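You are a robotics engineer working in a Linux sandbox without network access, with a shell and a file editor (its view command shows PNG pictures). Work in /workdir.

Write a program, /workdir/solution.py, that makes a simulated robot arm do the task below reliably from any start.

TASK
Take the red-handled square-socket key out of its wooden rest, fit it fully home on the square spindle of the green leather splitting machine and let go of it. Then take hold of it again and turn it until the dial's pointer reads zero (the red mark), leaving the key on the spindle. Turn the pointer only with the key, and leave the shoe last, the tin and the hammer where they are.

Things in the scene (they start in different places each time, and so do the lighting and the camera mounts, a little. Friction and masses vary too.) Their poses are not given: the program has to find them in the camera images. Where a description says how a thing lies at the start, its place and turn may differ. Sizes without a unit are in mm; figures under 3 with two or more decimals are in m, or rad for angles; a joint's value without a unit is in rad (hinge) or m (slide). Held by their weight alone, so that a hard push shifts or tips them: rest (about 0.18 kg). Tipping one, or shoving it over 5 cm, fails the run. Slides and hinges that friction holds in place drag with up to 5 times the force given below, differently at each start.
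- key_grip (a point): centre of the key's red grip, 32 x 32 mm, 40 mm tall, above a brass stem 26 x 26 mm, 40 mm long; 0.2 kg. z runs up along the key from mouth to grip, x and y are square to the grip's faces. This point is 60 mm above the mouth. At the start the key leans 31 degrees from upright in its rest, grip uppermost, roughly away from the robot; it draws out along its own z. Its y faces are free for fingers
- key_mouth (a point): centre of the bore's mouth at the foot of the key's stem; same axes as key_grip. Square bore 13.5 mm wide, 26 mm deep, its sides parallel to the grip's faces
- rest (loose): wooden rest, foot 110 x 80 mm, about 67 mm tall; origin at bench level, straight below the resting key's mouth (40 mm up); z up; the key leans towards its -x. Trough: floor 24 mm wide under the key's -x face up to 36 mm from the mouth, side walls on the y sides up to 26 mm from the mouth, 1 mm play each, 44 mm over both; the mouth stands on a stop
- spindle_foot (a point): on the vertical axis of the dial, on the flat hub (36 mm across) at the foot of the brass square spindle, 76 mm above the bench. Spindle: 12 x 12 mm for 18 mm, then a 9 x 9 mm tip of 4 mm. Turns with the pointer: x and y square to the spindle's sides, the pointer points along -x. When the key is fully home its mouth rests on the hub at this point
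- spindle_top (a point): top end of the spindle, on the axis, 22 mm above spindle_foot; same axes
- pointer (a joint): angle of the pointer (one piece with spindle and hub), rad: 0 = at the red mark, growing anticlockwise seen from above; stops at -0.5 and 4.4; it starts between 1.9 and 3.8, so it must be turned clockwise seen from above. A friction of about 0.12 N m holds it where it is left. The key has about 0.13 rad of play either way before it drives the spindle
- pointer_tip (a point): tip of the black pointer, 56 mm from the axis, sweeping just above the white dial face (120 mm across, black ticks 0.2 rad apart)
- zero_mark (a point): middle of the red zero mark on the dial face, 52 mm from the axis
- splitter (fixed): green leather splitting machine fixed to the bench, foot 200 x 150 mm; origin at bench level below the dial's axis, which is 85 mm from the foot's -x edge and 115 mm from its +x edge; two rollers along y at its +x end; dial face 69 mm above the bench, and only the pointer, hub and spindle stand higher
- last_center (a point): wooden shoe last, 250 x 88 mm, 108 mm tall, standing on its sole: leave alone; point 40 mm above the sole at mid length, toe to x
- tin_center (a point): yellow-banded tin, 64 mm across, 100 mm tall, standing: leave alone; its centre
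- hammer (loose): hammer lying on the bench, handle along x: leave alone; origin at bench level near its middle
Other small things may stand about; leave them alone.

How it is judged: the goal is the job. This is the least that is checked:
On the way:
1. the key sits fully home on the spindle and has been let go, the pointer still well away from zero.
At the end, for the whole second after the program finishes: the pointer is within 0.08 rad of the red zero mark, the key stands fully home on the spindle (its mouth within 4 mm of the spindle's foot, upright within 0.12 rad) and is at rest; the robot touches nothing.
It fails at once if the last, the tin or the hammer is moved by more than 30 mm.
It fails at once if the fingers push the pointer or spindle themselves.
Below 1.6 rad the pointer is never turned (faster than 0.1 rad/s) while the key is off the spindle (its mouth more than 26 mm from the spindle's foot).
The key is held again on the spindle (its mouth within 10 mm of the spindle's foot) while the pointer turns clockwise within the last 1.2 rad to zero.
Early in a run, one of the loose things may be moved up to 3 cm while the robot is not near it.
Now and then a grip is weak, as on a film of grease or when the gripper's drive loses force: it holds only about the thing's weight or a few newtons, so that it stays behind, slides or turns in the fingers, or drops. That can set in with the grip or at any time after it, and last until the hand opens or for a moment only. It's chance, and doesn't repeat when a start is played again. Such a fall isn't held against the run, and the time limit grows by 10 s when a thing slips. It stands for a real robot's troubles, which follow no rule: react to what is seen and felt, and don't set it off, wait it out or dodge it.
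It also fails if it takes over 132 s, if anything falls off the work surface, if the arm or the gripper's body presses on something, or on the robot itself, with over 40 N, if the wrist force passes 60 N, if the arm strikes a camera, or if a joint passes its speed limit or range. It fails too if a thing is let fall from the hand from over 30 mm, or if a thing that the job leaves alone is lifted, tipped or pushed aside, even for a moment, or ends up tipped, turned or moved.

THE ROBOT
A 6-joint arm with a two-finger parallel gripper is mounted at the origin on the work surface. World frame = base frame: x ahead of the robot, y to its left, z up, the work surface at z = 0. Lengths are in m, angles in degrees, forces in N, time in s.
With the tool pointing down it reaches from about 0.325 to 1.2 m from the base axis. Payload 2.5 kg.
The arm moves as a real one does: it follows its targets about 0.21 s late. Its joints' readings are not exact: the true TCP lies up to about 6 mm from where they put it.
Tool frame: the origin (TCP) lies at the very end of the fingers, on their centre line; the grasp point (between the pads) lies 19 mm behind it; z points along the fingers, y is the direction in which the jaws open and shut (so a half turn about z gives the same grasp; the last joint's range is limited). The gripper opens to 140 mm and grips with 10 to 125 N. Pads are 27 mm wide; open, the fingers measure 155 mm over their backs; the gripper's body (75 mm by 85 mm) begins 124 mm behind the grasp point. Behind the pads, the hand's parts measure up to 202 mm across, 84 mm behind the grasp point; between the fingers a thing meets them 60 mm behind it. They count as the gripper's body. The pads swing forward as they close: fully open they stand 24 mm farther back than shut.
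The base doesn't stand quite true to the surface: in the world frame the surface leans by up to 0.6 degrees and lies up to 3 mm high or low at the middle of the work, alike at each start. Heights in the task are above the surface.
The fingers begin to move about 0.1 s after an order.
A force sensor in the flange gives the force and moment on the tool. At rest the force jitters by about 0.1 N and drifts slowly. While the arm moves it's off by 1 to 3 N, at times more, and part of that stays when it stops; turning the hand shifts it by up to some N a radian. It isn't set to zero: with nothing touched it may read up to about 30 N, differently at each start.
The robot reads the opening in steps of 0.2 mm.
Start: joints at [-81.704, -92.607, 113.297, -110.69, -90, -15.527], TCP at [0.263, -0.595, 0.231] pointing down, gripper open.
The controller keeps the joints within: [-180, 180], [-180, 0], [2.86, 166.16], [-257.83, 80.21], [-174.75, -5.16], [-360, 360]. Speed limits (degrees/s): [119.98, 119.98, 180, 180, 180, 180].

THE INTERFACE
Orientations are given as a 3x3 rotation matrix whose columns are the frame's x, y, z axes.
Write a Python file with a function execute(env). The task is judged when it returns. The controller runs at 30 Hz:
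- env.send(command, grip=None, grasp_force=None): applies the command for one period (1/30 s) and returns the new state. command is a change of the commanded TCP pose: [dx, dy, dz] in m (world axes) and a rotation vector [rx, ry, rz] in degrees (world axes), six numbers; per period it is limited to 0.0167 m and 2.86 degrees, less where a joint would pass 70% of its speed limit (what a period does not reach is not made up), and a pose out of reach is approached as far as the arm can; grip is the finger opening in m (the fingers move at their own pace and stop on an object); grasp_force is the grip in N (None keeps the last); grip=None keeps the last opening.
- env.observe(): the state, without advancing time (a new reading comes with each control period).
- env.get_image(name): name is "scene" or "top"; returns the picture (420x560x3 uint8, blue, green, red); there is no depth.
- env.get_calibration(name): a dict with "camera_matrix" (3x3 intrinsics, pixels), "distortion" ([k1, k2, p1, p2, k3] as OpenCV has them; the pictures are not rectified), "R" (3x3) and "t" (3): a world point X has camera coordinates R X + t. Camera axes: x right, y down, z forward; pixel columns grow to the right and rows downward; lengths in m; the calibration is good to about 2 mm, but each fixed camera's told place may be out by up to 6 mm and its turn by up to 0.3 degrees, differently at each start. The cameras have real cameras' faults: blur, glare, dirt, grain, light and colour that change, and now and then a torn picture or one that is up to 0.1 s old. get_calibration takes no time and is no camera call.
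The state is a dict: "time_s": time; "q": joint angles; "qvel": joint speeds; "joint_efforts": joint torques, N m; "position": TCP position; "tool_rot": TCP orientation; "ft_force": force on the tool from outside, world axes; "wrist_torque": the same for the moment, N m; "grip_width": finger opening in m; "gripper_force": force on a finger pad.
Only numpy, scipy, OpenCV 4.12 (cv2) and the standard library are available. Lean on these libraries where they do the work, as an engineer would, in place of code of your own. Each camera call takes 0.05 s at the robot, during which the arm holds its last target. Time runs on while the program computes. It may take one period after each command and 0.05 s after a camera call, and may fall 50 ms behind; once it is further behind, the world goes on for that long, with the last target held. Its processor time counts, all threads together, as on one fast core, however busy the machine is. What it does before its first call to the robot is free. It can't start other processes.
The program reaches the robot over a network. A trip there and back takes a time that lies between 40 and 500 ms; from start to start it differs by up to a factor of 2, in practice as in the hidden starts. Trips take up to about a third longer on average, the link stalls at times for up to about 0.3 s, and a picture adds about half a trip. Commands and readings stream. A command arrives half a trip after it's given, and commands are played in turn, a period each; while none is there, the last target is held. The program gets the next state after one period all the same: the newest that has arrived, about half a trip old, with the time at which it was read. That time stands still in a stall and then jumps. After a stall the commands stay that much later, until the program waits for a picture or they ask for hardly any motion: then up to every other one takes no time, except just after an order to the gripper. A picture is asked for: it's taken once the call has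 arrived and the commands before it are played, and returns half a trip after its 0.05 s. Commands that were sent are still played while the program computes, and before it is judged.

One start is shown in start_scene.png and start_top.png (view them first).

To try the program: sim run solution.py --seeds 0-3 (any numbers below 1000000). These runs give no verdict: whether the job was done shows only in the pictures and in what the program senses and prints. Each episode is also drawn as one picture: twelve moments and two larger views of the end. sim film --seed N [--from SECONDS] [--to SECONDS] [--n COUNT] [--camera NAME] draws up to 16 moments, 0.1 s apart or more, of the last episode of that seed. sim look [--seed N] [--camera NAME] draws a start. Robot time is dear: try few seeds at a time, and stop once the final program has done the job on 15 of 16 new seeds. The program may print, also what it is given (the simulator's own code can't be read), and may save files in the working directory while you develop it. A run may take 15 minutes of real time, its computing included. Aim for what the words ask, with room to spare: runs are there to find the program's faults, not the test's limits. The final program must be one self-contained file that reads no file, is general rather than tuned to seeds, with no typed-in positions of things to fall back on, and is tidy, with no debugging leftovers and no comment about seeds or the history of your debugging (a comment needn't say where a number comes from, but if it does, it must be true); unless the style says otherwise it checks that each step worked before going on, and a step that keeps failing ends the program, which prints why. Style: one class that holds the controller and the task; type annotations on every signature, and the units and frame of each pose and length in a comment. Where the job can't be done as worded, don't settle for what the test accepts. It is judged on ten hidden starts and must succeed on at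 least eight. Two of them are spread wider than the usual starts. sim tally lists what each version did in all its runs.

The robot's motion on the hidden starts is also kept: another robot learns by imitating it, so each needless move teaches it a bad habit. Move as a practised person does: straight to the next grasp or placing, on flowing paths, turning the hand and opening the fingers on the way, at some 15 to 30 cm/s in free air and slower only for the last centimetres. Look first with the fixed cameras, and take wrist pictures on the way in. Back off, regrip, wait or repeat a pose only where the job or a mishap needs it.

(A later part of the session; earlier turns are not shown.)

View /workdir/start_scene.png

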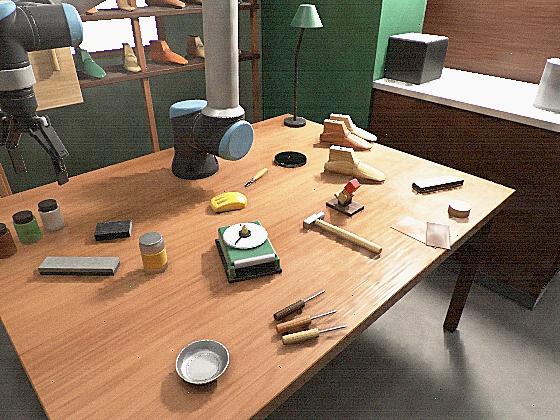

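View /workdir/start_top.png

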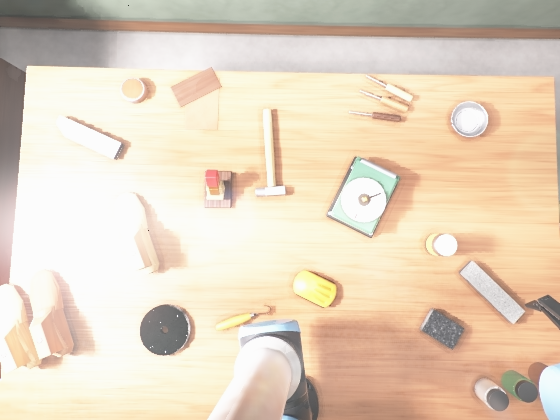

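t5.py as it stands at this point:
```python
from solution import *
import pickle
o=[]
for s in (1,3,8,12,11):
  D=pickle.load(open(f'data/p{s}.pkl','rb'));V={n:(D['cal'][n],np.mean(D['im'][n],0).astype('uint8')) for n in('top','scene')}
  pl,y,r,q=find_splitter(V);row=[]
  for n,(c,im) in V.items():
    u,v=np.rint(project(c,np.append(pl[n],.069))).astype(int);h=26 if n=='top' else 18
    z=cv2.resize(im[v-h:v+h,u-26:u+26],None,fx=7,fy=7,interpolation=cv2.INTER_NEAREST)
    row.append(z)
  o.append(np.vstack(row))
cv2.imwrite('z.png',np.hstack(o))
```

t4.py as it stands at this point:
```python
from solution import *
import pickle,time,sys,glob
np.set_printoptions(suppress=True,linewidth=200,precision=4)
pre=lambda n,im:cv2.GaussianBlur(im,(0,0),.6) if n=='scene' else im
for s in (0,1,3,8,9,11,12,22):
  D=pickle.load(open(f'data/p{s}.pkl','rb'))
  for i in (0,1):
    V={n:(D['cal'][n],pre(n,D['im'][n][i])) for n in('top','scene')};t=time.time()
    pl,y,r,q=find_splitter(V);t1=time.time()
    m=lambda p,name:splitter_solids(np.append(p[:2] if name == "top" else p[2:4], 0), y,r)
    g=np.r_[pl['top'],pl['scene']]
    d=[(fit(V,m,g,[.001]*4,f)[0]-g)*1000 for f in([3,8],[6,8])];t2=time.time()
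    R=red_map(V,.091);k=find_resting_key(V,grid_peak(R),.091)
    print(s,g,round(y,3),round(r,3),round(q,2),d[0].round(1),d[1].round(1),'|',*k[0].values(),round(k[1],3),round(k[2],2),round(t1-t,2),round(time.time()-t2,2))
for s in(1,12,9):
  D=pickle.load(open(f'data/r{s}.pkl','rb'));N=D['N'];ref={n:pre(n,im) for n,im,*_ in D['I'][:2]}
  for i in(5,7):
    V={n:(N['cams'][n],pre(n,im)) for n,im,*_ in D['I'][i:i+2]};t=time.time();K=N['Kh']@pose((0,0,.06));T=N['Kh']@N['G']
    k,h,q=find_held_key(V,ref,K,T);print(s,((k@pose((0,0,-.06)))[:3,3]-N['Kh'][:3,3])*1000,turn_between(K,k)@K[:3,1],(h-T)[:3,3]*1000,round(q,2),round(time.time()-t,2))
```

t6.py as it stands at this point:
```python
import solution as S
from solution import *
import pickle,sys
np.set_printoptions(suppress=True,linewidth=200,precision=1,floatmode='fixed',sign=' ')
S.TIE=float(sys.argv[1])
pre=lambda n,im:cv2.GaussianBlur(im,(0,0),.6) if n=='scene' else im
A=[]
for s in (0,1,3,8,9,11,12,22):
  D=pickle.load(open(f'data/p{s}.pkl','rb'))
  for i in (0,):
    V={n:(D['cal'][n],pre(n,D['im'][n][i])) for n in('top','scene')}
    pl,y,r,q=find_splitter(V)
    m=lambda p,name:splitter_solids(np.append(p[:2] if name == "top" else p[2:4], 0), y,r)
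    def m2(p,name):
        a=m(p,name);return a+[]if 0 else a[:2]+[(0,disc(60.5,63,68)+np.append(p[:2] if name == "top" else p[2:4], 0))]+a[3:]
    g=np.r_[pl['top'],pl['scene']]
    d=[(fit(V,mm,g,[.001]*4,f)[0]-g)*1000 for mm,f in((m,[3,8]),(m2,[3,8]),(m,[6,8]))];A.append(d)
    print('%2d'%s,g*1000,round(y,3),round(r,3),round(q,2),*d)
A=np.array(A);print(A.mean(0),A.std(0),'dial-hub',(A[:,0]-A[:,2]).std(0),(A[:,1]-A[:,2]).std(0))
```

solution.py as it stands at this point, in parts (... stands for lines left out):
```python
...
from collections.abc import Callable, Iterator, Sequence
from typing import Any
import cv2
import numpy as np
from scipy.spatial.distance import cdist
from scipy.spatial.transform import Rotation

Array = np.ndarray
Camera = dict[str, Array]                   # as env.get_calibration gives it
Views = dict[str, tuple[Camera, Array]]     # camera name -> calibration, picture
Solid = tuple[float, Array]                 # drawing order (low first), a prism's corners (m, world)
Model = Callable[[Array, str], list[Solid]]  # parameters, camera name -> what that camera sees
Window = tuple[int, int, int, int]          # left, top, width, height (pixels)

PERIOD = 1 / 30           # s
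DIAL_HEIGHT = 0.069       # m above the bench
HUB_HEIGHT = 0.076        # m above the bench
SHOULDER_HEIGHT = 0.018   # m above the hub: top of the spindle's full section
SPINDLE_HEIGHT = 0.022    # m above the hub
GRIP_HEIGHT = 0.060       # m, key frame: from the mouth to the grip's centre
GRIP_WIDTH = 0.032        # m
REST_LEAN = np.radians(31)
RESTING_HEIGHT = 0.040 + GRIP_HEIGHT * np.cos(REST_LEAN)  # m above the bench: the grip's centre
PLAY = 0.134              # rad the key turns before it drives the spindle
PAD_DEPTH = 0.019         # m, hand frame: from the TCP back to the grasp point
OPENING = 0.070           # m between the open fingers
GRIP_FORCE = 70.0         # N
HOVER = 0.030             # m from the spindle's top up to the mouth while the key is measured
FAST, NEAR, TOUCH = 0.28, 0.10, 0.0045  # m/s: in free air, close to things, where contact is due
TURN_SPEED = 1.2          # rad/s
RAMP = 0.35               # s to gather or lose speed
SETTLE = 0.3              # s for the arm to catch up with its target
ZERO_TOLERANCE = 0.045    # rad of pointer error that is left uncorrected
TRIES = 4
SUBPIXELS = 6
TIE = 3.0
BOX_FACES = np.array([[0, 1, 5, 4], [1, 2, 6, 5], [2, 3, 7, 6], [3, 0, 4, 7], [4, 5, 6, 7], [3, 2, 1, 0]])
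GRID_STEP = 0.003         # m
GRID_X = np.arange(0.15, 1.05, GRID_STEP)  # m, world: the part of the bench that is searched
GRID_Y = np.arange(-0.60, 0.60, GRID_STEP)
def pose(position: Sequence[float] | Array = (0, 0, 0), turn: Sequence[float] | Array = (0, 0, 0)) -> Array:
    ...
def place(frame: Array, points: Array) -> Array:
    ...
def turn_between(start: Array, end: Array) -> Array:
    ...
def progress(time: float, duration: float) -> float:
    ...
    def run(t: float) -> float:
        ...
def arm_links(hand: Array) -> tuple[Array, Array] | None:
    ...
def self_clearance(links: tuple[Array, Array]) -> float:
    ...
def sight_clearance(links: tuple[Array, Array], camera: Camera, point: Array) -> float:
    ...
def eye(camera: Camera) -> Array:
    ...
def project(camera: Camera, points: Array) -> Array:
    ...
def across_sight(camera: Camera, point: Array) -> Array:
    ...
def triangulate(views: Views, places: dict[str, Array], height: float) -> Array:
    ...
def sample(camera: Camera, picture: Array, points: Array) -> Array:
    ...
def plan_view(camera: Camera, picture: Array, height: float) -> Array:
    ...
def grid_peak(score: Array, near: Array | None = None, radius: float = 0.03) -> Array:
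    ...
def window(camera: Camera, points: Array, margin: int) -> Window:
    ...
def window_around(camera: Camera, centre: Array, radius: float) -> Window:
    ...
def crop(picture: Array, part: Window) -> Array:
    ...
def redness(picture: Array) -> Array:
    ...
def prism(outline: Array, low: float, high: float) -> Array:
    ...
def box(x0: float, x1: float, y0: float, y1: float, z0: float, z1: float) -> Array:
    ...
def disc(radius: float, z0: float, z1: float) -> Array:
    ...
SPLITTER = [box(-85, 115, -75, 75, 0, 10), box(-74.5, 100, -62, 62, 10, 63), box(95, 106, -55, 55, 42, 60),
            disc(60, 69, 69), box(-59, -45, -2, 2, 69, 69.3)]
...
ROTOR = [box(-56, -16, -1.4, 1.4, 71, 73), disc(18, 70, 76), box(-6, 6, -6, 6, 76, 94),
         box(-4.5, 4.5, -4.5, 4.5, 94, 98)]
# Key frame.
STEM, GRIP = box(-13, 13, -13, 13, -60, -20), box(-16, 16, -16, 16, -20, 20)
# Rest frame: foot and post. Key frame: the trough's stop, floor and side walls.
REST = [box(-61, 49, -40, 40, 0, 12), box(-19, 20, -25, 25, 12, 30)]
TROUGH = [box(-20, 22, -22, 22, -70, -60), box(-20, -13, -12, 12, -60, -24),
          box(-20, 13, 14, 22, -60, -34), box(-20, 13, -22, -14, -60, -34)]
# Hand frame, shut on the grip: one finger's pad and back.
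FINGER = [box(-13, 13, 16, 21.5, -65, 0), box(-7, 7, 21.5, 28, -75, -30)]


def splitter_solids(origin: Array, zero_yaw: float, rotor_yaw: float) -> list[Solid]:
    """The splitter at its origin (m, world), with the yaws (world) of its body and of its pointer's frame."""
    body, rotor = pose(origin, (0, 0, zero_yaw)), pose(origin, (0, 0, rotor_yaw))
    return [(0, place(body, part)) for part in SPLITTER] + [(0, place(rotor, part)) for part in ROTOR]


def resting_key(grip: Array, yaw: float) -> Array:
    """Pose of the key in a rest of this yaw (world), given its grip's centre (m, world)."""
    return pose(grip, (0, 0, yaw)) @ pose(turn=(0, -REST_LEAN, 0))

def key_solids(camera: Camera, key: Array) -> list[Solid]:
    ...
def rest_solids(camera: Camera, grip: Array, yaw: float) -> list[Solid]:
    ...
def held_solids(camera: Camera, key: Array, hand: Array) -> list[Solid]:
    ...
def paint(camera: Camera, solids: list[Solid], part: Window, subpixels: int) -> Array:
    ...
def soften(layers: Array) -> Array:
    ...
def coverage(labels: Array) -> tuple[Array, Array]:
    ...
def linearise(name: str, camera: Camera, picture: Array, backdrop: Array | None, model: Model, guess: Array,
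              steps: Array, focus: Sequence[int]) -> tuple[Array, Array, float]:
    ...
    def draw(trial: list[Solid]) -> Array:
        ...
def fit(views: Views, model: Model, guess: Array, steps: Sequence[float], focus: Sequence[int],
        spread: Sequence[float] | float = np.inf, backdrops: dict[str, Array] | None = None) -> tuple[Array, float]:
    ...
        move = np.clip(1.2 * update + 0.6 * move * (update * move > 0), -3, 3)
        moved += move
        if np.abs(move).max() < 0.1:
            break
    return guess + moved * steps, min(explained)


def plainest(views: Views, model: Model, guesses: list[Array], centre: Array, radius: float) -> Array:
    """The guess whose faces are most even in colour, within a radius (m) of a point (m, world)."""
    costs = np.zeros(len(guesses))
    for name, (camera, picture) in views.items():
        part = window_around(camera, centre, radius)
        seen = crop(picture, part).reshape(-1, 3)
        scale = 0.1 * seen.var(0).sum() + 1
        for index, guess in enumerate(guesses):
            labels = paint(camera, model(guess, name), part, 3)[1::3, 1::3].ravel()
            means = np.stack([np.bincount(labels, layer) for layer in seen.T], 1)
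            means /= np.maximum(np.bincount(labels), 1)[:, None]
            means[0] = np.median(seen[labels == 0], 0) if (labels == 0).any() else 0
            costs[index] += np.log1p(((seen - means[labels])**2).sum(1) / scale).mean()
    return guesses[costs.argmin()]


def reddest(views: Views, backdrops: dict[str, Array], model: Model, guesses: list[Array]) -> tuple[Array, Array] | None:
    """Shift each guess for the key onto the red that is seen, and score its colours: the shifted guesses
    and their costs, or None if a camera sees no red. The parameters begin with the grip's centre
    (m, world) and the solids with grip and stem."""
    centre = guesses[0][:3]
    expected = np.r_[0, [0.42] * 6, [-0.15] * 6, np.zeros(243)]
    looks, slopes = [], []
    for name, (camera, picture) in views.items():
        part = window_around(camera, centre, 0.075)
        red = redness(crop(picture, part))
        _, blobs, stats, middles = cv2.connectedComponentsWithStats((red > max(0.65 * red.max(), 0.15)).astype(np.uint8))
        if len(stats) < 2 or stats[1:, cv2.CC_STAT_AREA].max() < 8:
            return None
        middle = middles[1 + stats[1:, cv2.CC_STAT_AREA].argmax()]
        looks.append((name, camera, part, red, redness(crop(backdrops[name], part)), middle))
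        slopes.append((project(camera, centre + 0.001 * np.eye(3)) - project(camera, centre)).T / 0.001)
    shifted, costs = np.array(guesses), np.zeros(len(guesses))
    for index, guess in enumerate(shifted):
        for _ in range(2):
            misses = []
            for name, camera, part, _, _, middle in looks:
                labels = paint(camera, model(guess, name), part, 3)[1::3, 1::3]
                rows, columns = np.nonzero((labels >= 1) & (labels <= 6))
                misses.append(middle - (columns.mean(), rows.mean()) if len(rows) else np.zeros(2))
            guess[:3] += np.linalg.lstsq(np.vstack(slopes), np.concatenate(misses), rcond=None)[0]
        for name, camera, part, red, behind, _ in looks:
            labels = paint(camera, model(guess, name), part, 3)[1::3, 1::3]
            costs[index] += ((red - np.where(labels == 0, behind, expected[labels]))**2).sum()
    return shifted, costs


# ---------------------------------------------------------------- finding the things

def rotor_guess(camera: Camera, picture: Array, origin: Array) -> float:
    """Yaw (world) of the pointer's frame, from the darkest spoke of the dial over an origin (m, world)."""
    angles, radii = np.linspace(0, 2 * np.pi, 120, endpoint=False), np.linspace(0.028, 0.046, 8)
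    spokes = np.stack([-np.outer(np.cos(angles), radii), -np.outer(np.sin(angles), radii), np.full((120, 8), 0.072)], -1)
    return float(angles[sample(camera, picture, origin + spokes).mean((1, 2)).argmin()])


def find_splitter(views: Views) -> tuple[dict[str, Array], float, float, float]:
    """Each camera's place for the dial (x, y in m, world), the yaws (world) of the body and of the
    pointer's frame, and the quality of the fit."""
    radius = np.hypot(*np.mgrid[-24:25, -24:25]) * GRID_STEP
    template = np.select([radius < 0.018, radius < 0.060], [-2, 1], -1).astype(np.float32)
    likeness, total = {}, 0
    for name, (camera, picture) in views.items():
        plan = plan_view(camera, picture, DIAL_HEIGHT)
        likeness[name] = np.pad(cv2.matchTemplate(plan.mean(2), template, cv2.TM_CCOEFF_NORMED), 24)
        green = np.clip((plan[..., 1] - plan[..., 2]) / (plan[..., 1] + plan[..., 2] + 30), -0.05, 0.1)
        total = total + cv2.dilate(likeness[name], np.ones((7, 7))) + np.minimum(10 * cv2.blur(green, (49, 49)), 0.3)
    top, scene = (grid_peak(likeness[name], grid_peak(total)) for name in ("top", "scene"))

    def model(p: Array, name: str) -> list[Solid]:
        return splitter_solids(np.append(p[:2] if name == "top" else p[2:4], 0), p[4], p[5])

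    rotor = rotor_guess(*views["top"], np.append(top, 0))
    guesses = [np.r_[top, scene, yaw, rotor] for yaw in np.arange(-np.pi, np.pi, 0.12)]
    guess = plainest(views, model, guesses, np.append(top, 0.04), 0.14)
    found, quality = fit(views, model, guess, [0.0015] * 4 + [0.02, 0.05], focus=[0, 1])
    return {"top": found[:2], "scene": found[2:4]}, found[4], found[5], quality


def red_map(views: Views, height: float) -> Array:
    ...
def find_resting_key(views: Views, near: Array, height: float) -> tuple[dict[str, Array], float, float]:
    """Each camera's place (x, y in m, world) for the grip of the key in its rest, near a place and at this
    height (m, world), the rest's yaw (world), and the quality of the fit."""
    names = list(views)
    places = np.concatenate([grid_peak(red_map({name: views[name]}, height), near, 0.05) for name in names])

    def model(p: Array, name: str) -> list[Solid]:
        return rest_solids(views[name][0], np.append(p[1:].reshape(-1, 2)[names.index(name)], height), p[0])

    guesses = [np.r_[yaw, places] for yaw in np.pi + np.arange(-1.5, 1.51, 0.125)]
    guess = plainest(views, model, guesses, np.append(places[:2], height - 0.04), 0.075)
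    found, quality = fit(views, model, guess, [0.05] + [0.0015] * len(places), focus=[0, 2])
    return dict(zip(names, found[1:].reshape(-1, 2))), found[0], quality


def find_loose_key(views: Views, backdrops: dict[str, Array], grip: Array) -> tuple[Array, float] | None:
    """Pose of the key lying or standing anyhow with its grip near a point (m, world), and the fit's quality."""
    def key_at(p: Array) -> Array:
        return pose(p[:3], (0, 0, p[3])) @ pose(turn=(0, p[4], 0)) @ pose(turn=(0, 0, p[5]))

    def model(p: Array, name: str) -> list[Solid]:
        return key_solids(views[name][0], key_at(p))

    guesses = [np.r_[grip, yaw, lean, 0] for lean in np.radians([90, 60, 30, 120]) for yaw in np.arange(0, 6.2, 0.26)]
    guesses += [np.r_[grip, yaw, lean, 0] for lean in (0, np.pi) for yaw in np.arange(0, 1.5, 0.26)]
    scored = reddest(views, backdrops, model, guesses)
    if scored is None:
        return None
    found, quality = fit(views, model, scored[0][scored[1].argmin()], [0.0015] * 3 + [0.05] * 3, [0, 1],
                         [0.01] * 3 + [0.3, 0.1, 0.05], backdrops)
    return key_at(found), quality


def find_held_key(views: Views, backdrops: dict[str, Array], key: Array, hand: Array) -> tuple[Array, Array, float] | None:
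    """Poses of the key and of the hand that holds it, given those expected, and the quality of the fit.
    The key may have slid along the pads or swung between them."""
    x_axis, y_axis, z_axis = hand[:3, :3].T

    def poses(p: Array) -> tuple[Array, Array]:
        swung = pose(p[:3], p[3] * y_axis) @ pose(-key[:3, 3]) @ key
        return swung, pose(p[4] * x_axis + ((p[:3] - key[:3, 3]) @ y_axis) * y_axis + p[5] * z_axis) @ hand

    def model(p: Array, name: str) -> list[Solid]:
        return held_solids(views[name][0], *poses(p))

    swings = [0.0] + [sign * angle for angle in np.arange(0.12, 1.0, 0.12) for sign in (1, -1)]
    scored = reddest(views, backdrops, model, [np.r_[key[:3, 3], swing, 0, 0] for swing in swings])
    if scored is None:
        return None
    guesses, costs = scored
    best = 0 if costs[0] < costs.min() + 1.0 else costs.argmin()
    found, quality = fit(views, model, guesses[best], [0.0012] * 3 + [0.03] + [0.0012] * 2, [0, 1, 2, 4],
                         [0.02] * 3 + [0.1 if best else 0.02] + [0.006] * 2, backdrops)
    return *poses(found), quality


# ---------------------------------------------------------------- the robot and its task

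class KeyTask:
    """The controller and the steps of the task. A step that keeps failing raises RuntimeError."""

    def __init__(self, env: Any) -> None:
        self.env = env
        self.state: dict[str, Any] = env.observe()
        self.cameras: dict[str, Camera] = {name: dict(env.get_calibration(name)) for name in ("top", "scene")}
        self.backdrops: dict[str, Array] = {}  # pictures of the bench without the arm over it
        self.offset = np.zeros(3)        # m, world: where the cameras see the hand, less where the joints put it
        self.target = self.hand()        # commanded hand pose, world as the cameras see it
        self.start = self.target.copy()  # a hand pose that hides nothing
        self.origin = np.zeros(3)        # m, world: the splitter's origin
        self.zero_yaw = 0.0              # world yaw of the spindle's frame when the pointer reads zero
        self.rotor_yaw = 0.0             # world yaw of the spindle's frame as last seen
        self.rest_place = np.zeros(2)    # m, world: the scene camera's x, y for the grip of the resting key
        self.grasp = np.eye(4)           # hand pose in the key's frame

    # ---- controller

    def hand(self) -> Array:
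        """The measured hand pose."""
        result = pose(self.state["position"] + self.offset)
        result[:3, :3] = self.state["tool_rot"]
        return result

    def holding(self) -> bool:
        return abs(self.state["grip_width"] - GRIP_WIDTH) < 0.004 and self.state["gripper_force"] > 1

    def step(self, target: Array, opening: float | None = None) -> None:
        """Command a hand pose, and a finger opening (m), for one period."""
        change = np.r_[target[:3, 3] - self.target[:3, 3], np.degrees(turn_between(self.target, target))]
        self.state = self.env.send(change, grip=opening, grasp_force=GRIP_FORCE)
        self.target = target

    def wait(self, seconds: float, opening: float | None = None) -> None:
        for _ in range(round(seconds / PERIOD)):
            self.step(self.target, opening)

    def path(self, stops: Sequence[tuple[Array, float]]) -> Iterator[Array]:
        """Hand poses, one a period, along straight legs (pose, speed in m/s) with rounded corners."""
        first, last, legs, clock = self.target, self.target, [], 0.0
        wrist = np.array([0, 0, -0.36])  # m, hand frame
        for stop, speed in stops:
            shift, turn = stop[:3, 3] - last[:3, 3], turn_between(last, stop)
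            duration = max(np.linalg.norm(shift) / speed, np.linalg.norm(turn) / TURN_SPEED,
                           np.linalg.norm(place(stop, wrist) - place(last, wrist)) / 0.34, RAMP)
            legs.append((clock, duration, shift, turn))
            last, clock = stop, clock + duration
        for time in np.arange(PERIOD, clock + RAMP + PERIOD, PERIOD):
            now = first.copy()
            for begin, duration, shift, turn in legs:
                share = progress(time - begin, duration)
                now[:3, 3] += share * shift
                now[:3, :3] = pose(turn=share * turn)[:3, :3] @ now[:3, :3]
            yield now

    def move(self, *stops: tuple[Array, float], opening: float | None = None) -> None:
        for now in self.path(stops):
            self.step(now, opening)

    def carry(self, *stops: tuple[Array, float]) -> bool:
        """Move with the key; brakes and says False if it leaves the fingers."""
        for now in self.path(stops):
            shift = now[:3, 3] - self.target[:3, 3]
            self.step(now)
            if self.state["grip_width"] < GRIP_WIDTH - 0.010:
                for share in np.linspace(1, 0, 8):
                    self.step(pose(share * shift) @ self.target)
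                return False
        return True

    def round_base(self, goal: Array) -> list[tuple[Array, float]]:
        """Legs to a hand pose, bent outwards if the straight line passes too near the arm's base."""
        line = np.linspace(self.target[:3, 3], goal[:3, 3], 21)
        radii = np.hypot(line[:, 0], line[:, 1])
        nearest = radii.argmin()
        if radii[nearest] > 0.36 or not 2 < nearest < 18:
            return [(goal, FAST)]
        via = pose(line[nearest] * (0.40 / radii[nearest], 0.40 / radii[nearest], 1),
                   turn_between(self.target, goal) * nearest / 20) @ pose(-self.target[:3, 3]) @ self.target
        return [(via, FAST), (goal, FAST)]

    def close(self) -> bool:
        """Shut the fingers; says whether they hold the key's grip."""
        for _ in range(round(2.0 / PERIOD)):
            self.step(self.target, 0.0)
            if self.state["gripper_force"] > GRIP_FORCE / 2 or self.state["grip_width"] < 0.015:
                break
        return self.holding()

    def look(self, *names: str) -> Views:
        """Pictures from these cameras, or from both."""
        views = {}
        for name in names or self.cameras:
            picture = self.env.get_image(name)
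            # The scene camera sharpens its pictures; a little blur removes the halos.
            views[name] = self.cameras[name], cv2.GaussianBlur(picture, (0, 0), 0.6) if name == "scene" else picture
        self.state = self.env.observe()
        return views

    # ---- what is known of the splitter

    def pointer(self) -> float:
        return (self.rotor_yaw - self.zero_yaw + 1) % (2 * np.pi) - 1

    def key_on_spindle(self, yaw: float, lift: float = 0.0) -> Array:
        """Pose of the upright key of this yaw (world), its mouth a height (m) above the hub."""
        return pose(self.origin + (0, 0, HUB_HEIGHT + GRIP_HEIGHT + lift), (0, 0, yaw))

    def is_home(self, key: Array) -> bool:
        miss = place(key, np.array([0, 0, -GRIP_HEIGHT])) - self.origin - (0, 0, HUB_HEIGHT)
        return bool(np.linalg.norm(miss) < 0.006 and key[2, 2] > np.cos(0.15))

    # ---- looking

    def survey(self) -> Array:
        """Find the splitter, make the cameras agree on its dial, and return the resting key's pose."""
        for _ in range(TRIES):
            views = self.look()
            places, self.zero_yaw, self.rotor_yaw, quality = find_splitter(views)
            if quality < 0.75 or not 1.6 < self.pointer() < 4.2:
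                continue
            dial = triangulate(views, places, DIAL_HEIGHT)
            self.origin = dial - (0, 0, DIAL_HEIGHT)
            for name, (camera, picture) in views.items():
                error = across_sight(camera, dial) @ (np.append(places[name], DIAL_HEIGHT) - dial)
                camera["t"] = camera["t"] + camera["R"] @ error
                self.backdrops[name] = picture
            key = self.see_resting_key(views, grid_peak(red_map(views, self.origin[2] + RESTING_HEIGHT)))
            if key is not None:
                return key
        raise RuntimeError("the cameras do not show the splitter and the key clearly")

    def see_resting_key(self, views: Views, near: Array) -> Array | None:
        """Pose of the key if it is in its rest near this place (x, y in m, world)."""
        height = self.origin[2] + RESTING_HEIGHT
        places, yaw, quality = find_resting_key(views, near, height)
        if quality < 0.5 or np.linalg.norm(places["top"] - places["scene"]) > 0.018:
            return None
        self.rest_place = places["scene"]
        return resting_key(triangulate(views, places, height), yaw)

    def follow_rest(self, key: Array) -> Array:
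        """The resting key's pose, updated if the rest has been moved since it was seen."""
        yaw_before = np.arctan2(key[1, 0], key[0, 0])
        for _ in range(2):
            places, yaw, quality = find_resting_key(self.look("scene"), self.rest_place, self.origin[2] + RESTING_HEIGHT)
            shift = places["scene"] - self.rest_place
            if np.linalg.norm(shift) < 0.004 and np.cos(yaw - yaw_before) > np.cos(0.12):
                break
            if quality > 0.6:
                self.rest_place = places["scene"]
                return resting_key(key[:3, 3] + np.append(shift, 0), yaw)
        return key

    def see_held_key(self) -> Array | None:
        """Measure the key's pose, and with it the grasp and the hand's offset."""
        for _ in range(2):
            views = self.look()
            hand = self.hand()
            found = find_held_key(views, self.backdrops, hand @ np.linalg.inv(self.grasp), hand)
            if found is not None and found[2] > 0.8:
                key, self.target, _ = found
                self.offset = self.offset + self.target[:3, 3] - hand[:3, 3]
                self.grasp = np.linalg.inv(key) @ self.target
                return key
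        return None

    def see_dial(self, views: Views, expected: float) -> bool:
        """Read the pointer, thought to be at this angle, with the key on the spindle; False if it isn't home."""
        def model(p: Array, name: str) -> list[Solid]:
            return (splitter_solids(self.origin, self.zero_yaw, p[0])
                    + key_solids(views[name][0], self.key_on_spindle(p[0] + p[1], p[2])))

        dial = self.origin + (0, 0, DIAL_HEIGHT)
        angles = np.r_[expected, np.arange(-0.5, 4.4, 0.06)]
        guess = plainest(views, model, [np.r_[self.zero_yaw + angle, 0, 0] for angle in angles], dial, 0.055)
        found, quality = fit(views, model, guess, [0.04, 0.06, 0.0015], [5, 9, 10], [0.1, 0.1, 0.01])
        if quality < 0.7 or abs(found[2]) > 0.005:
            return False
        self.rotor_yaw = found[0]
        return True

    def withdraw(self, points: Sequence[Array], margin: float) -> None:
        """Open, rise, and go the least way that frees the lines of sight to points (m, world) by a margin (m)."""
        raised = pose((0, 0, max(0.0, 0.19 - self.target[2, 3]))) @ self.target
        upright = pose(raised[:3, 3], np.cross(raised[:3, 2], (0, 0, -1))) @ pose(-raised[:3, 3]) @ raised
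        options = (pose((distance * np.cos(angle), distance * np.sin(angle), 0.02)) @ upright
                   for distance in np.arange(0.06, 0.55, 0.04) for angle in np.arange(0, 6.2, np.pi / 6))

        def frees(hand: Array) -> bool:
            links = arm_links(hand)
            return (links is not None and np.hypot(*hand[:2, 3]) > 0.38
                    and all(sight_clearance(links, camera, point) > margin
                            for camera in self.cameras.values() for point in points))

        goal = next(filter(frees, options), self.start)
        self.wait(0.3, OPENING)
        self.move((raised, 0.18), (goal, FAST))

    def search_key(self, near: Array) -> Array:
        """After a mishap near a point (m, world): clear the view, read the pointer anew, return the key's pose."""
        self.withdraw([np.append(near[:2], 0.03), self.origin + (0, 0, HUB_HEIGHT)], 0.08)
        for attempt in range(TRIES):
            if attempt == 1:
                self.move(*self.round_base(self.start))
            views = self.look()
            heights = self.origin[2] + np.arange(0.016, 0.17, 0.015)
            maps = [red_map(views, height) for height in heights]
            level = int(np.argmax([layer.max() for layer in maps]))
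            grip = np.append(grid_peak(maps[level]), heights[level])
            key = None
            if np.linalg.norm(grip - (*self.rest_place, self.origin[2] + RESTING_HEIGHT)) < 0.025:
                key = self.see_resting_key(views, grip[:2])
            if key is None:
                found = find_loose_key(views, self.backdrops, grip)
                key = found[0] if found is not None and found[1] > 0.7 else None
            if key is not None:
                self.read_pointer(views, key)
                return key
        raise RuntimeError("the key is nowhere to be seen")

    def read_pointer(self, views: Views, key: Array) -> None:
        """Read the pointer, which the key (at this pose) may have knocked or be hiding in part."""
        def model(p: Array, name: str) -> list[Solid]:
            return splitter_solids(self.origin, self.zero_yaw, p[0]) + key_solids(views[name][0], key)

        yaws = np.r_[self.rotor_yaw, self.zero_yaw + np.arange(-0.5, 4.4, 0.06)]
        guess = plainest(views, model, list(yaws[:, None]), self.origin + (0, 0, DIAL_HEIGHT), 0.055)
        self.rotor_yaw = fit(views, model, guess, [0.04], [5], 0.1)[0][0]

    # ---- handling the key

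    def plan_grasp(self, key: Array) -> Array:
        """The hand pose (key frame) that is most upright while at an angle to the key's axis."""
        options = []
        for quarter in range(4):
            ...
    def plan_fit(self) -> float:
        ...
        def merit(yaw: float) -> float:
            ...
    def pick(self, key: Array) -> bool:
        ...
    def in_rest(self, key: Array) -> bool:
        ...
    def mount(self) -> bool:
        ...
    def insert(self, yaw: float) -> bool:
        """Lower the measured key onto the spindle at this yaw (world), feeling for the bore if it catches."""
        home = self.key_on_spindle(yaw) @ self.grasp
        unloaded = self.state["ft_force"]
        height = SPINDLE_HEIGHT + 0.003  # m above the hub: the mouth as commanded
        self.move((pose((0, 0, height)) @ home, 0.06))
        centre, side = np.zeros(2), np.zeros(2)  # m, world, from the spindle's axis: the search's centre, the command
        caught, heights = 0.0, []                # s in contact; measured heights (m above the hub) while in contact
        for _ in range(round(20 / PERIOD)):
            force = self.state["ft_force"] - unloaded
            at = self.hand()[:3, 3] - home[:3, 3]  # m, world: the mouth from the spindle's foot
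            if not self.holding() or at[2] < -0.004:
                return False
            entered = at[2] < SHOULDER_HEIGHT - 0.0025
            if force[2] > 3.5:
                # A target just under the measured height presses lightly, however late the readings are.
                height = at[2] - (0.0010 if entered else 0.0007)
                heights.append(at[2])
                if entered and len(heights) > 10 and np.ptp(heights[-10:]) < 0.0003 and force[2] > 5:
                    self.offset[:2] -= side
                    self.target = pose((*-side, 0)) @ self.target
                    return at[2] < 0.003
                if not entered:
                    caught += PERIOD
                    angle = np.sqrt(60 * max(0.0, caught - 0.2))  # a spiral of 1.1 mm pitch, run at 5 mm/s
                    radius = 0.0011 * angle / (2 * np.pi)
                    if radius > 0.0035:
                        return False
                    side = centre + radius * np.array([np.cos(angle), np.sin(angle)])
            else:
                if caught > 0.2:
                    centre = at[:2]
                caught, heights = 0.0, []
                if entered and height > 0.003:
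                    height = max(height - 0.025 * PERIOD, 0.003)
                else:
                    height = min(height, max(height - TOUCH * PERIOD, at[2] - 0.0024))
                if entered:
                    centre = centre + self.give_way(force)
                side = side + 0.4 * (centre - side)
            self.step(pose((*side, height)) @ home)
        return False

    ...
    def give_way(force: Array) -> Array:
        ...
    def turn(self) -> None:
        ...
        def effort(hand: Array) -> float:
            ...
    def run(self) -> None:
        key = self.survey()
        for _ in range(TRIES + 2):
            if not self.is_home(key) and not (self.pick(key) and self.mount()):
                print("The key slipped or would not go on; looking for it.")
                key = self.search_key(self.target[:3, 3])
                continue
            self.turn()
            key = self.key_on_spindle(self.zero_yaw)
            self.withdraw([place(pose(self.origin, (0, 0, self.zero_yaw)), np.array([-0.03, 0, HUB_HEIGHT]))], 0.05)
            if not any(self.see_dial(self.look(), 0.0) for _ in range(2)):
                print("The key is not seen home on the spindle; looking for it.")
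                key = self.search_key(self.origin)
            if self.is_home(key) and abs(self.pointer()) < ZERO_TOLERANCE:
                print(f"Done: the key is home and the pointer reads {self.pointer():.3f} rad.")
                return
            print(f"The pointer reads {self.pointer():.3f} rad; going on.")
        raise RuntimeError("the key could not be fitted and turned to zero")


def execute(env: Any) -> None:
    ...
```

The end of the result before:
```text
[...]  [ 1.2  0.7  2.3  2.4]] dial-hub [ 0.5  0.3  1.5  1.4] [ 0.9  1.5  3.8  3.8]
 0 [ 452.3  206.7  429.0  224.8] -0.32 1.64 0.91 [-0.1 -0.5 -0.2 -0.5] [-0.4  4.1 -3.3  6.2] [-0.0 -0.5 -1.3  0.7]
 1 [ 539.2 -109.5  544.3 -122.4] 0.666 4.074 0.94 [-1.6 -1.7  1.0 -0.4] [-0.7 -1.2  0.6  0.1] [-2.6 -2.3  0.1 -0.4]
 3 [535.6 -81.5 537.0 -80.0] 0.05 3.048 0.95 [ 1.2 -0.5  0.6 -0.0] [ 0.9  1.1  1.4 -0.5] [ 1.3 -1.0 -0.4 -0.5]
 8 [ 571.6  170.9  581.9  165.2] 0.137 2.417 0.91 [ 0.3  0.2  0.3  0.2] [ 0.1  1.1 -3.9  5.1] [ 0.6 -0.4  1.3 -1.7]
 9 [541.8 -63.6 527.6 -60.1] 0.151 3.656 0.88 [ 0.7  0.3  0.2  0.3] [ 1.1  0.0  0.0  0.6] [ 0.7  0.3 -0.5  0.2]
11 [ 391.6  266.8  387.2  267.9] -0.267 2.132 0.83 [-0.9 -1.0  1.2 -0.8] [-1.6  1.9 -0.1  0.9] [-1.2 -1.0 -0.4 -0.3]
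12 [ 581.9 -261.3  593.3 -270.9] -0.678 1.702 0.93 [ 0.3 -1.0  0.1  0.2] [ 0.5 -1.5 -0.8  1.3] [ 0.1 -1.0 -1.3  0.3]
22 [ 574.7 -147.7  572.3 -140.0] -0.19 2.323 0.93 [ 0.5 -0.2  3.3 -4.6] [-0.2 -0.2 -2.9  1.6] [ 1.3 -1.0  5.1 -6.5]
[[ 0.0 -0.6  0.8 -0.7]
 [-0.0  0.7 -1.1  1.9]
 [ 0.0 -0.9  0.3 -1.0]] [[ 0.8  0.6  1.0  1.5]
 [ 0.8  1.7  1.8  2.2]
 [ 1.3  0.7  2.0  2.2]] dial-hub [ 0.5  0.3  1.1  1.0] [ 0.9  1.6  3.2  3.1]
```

```bash
cd /workdir; python3 - <<'E'
s=open('solution.py').read()
s=s.replace("TIE = 3.0\n","").replace("TIE * (np","10 * (np")
s=s.replace("""focus=[0, 1])
    return {"top": found[:2], "scene": found[2:4]}, found[4], found[5], quality""","""focus=[0, 1])
    zero_yaw = found[4]
    found, _ = fit(views, model, found, [0.001] * 4 + [0.04, 0.04], focus=[3, 8], spread=[0.003] * 4 + [0.002, 0.1])
    return {"top": found[:2], "scene": found[2:4]}, zero_yaw, found[5], quality""")
old=s[s.index("    guesses = [np.r_[yaw, places] for yaw in np.pi"):s.index("    return dict(zip(names, found[1:]")]
s=s.replace(old,"""    guesses = [np.r_[yaw, places] for yaw in np.pi + np.arange(-1.5, 1.51, 0.125)]
    guess = plainest(views, model, guesses, np.append(places[:2], height - 0.04), 0.075)
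    found, quality = fit(views, model, guess, [0.05] + [0.0015] * len(places), focus=[0, 2])
""")
open('solution.py','w').write(s)
E
cat > t7.py <<'E'
import solution as S
from solution import *
import pickle,sys
np.set_printoptions(suppress=True,linewidth=250,precision=2)
pre=lambda n,im:cv2.GaussianBlur(im,(0,0),.6) if n=='scene' else im
for s in (0,1,3,8,9,11,12,22):
  D=pickle.load(open(f'data/p{s}.pkl','rb'));V={n:(D['cal'][n],pre(n,D['im'][n][0])) for n in('top','scene')}
  near=grid_peak(red_map(V,.091));out=[]
  for names in(('top',),('scene',)):
    v={n:V[n] for n in names};pl=grid_peak(red_map(v,.091),near,.05)
    model=lambda p,name:rest_solids(V[name][0],np.append(p[1:],.091),p[0])
    G=[np.r_[y,pl] for y in np.pi+np.arange(-1.5,1.51,.125)]
    g=plainest(v,model,G,np.append(pl,.05),.075);out.append((names,round(g[0],2),pl*1000))
  print(s,out)
E
python3 t7.py
```

```text
0 [(('top',), np.float64(3.39), array([621., -84.])), (('scene',), np.float64(3.64), array([603., -81.]))]
1 [(('top',), np.float64(2.77), array([666., 216.])), (('scene',), np.float64(2.77), array([666., 210.]))]
3 [(('top',), np.float64(4.14), array([576.,  99.])), (('scene',), np.float64(2.39), array([567., 108.]))]
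8 [(('top',), np.float64(2.64), array([ 513., -291.])), (('scene',), np.float64(4.64), array([ 522., -288.]))]
9 [(('top',), np.float64(3.77), array([483., 141.])), (('scene',), np.float64(3.52), array([474., 144.]))]
11 [(('top',), np.float64(3.89), array([ 432., -165.])), (('scene',), np.float64(2.52), array([ 429., -162.]))]
12 [(('top',), np.float64(3.14), array([462., 285.])), (('scene',), np.float64(3.02), array([477., 279.]))]
22 [(('top',), np.float64(3.52), array([564., 180.])), (('scene',), np.float64(3.39), array([555., 189.]))]
```

```bash
cd /workdir; python3 - <<'E'
s=open('solution.py').read()
def cut(a,b,new):
    global s
    i=s.index(a);j=s.index(b,i);s=s[:i]+new+s[j:]
cut("def plainest","def reddest",'''def likest(views: Views, model: Model, guesses: list[Array], colours: Sequence[Colour], centre: Array,
           radius: float) -> Array:
    """The guess that, with its solids drawn in these colours, correlates best with the pictures
    within a radius (m) of a point (m, world)."""
    palette = np.vstack([BENCH, np.repeat(colours, 6, 0)]).astype(np.float32)
    scores = np.zeros(len(guesses))
    for name, (camera, picture) in views.items():
        part = window_around(camera, centre, radius)
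        seen = crop(picture, part)
        for index, guess in enumerate(guesses):
            drawn = cv2.GaussianBlur(palette[paint(camera, model(guess, name), part, 3)[1::3, 1::3]], (3, 3), 0)
            scores[index] += cv2.matchTemplate(seen, drawn[2:-2, 2:-2], cv2.TM_CCOEFF_NORMED).max()
    return guesses[scores.argmax()]


''')
s=s.replace("Window = tuple","Colour = tuple[int, int, int]               # blue, green, red\nWindow = tuple")
s=s.replace('''FINGER = [box(-13, 13, 16, 21.5, -65, 0), box(-7, 7, 21.5, 28, -75, -30)]
''','''FINGER = [box(-13, 13, 16, 21.5, -65, 0), box(-7, 7, 21.5, 28, -75, -30)]

BENCH, BLACK, GREEN, STEEL, WHITE = (95, 130, 185), (50, 50, 50), (110, 140, 80), (190, 190, 190), (235, 235, 235)
RED, BRASS, DARK_WOOD, PALE_WOOD = (65, 60, 200), (45, 110, 155), (60, 65, 85), (130, 180, 205)
SPLITTER_COLOURS = [BLACK, GREEN, STEEL, WHITE, RED, BLACK, BLACK, BRASS, BRASS]
REST_COLOURS = [RED, BRASS, DARK_WOOD, DARK_WOOD] + [PALE_WOOD] * 4
''')
cut("def rotor_guess","def find_splitter",'''def darkest_spoke(views: Views, origins: dict[str, Array]) -> tuple[float, float]:
    """Yaw (world) of the pointer's frame, given each camera's place for the splitter's origin (m, world),
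    and the pointer's contrast in grey levels. The red channel hides the zero mark."""
    angles, radii = np.linspace(0, 2 * np.pi, 180, endpoint=False), np.linspace(0.028, 0.050, 9)
    spokes = np.stack([-np.outer(np.cos(angles), radii), -np.outer(np.sin(angles), radii), np.full((180, 9), 0.072)], -1)
    contrast = 0
    for name, (camera, picture) in views.items():
        shade = sample(camera, picture, origins[name] + spokes)[..., 2]
        dip = np.minimum(np.roll(shade, 6, 0), np.roll(shade, -6, 0)) - shade
        contrast = contrast + np.maximum(np.median(dip, 1), 0)
    return float(angles[contrast.argmax()]), float(contrast.max())


''')
cut('    rotor = rotor_guess(','    found, quality','''    guesses = [np.r_[top, scene, yaw, 0] for yaw in np.arange(-np.pi, np.pi, 0.12)]
    guess = likest(views, model, guesses, SPLITTER_COLOURS, np.append(top, 0.04), 0.14)
    guess[5], _ = darkest_spoke(views, {"top": np.append(top, 0), "scene": np.append(scene, 0)})
''')
s=s.replace("    zero_yaw = found[4]\n",'''    zero_yaw = found[4]
    found[5], _ = darkest_spoke(views, {"top": np.append(found[:2], 0), "scene": np.append(found[2:4], 0)})
''')
s=s.replace("plainest(views, model, guesses, np.append(places[:2], height - 0.04), 0.075)","likest(views, model, guesses, REST_COLOURS, np.append(places[:2], height - 0.04), 0.08)")
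cut("    def see_dial","    def withdraw",'''    def read_pointer(self, views: Views, key: Array | None = None) -> bool:
        """Read the pointer, which a key at this pose, or else one on the spindle, may hide in part."""
        def model(p: Array, name: str) -> list[Solid]:
            cover = self.key_on_spindle(p[0] + p[1]) if key is None else key
            return splitter_solids(self.origin, self.zero_yaw, p[0]) + key_solids(views[name][0], cover)

        yaw, contrast = darkest_spoke(views, dict.fromkeys(views, self.origin))
        if contrast < 12:
            return False
        self.rotor_yaw = fit(views, model, np.array([yaw, 0]), [0.03, 0.06], focus=[5], spread=0.1)[0][0]
        return True

    def see_seated_key(self, views: Views) -> bool:
        """Whether the key is seen standing home on the spindle."""
        key = self.key_on_spindle(self.rotor_yaw)
        found = find_loose_key(views, self.backdrops, [np.r_[key[:3, 3], self.rotor_yaw + PLAY * side, 0, 0] for side in (-1, 1)])
        if found is not None: print("seated", (found[0][:3, 3] - key[:3, 3]) * 1000, found[0][2, 2], found[1])
        return found is not None and found[1] > 0.7 and self.is_home(found[0])

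''')
cut("    def read_pointer(self, views: Views, key: Array) -> None","    # ---- handling","")
cut("def find_loose_key","def find_held_key",'''def loose_guesses(grip: Array) -> list[Array]:
    """Guesses for find_loose_key of a key that lies, leans or stands with its grip near a point (m, world)."""
    return ([np.r_[grip, yaw, lean, 0] for lean in np.radians([90, 60, 30, 120]) for yaw in np.arange(0, 6.2, 0.26)]
            + [np.r_[grip, yaw, lean, 0] for lean in (0, np.pi) for yaw in np.arange(0, 1.5, 0.26)])


def find_loose_key(views: Views, backdrops: dict[str, Array], guesses: list[Array]) -> tuple[Array, float] | None:
    """Pose of the key, and the fit's quality. A guess is the grip's centre (m, world), yaw, lean and roll."""
    def key_at(p: Array) -> Array:
        return pose(p[:3], (0, 0, p[3])) @ pose(turn=(0, p[4], 0)) @ pose(turn=(p[5], 0, 0)) if abs(np.sin(p[4])) < 0.3 \\
            else pose(p[:3], (0, 0, p[3])) @ pose(turn=(0, p[4], 0)) @ pose(turn=(0, 0, p[5]))

    def model(p: Array, name: str) -> list[Solid]:
        return key_solids(views[name][0], key_at(p))

    scored = reddest(views, backdrops, model, guesses)
    if scored is None:
        return None
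    found, quality = fit(views, model, scored[0][scored[1].argmin()], [0.0015] * 3 + [0.05] * 3, [0, 1],
                         [0.01] * 3 + [0.3, 0.1, 0.05], backdrops)
    return key_at(found), quality


''')
cut("def loose_guesses","def find_held_key",'''def find_loose_key(views: Views, backdrops: dict[str, Array], grip: Array,
                   leans: Sequence[float]) -> tuple[Array, float] | None:
    """Pose of the key with its grip near a point (m, world) and about one of these leans from upright,
    and the quality of the fit."""
    def model(p: Array, name: str) -> list[Solid]:
        return key_solids(views[name][0], pose(p[:3], p[3:6]) @ pose(turn=(0, 0, p[6])) @ pose(turn=(0, p[7], 0)))

    guesses = [np.r_[grip, 0, 0, 0, yaw, lean] for lean in leans
               for yaw in np.arange(0, 2 * np.pi if np.sin(lean) > 0.1 else np.pi / 2, np.pi / 12)]
    scored = reddest(views, backdrops, model, guesses)
    if scored is None:
        return None
    best = scored[0][scored[1].argmin()]
    found, quality = fit(views, lambda p, name: model(np.r_[p, best[6:]], name), best[:6], [0.0015] * 3 + [0.05] * 3,
                         [0, 1], [0.01] * 3 + [0.05, 0.05, 0.3], backdrops)
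    return pose(found[:3], found[3:]) @ pose(turn=(0, 0, best[6])) @ pose(turn=(0, best[7], 0)), quality


''')
s=s.replace("[np.r_[key[:3, 3], self.rotor_yaw + PLAY * side, 0, 0] for side in (-1, 1)])","key[:3, 3], [0])")
s=s.replace("find_loose_key(views, self.backdrops, grip)","find_loose_key(views, self.backdrops, grip, np.radians([90, 60, 30, 0, 120, 180]))")
s=s.replace("if not any(self.see_dial(self.look(), 0.0) for _ in range(2)):","if not any(self.read_pointer(views) and self.see_seated_key(views) for views in (self.look() for _ in range(2))):")
s=s.replace("height = SPINDLE_HEIGHT + 0.003 ","height = SPINDLE_HEIGHT + 0.0035 ")
s=s.replace("entered = at[2] < SHOULDER_HEIGHT - 0.0025","entered = at[2] < SHOULDER_HEIGHT - 0.004")
s=s.replace("return at[2] < 0.003","return at[2] < 0.004").replace("at[2] < -0.004","at[2] < -0.005")
s=s.replace("height > 0.003:","height > 0.0035:").replace("PERIOD, 0.003)","PERIOD, 0.0035)")
open('solution.py','w').write(s)
t=open('t4.py').read()
t=t.replace("for i in (0,1):","for i in (0,):").replace("d=[(fit(V,m,g,[.001]*4,f)[0]-g)*1000 for f in([3,8],[6,8])];","").replace("d[0].round(1),d[1].round(1),","darkest_spoke(V,{n:np.append(pl[n],0) for n in V}),")
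t=t.replace("    print(s,g","    k2=find_resting_key({'scene':V['scene']},grid_peak(R),.091);print('      ',k2)\n    print(s,g")
open('t4.py','w').write(t)
E
OMP_NUM_THREADS=1 python3 t4.py
```

```text
       ({'scene': array([ 0.6045, -0.0757])}, np.float64(3.3835040868724238), 0.8415830062796391)
0 [0.4524 0.2063 0.4289 0.2243] -0.315 1.634 0.92 (1.6406094968746698, 185.0) | [ 0.6209 -0.0865] [ 0.6043 -0.0757] 3.391 0.84 0.9 0.59
       ({'scene': array([0.6686, 0.2064])}, np.float64(2.6862271890946943), 0.8490712653098109)
1 [ 0.5376 -0.1112  0.5452 -0.1228] 0.665 4.074 0.94 (4.084070449666731, 230.0) | [0.6627 0.2161] [0.669  0.2064] 2.702 0.78 1.05 0.62
       ({'scene': array([0.5717, 0.0961])}, np.float64(2.419887251234559), 0.877967647435704)
3 [ 0.5369 -0.0821  0.5376 -0.08  ] 0.051 3.055 0.95 (3.036872898470133, 222.0) | [0.5755 0.097 ] [0.5718 0.0962] 2.431 0.6 1.02 0.66
       ({'scene': array([ 0.5257, -0.2932])}, np.float64(2.713093873482025), 0.8504609355654733)
8 [0.5719 0.1711 0.5812 0.1667] 0.138 2.41 0.93 (2.4085543677521746, 184.0) | [ 0.5131 -0.2889] [ 0.5257 -0.2934] 2.701 0.8 0.85 0.4
       ({'scene': array([0.4701, 0.1512])}, np.float64(3.6150938234854926), 0.9197154817944991)
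9 [ 0.5424 -0.0633  0.5277 -0.0597] 0.15 3.641 0.88 (3.6302848441482056, 177.0) | [0.4845 0.1356] [0.4702 0.1512] 3.633 0.57 0.7 0.47
       ({'scene': array([ 0.4326, -0.1676])}, np.float64(2.533551865639574), 0.9172914880250655)
11 [0.3903 0.2659 0.3882 0.267 ] -0.267 2.156 0.84 (2.1642082724729685, 198.0) | [ 0.4304 -0.1646] [ 0.4326 -0.1676] 2.535 0.71 0.63 0.34
       ({'scene': array([0.4795, 0.2751])}, np.float64(3.06071469866277), 0.8116732472486006)
12 [ 0.5825 -0.2621  0.5935 -0.2707] -0.677 1.693 0.94 (1.710422666954443, 239.0) | [0.4582 0.2768] [0.4797 0.2748] 3.075 0.63 0.75 0.4
       ({'scene': array([0.5698, 0.1497])}, np.float64(1.8935945934719205), 0.6797561545052702)
22 [ 0.5751 -0.1481  0.5754 -0.1445] -0.19 2.33 0.94 (2.3387411976724017, 228.0) | [0.5626 0.1787] [0.5562 0.1893] 3.455 0.73 0.98 0.5
1 [-1.4186  0.9629  1.5744] -0.012755292714915278 [-7.941   5.8008  5.1222] 0.93 0.43
1 [-1.9544  1.3094  1.4599] -0.023346086095270495 [-9.9487  7.239   5.0967] 0.92 0.27
12 [-3.0363 -1.435  -1.0818] -0.006740325576718961 [-0.8906 -1.1322  4.3269] 0.91 0.28
12 [-2.175  -1.1222 -1.4734] 0.0019285925067991149 [-6.6722 -1.7568 13.0364] 0.87 0.5
9 [ 1.935  -3.2394 -4.0584] -0.021940902295064478 [ 2.2432 -3.0766  1.5395] 0.9 0.33
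9 [ 2.0458 -3.2877 -3.996 ] -0.021964161182908587 [ 2.2288 -3.191   1.6895] 0.89 0.41
```

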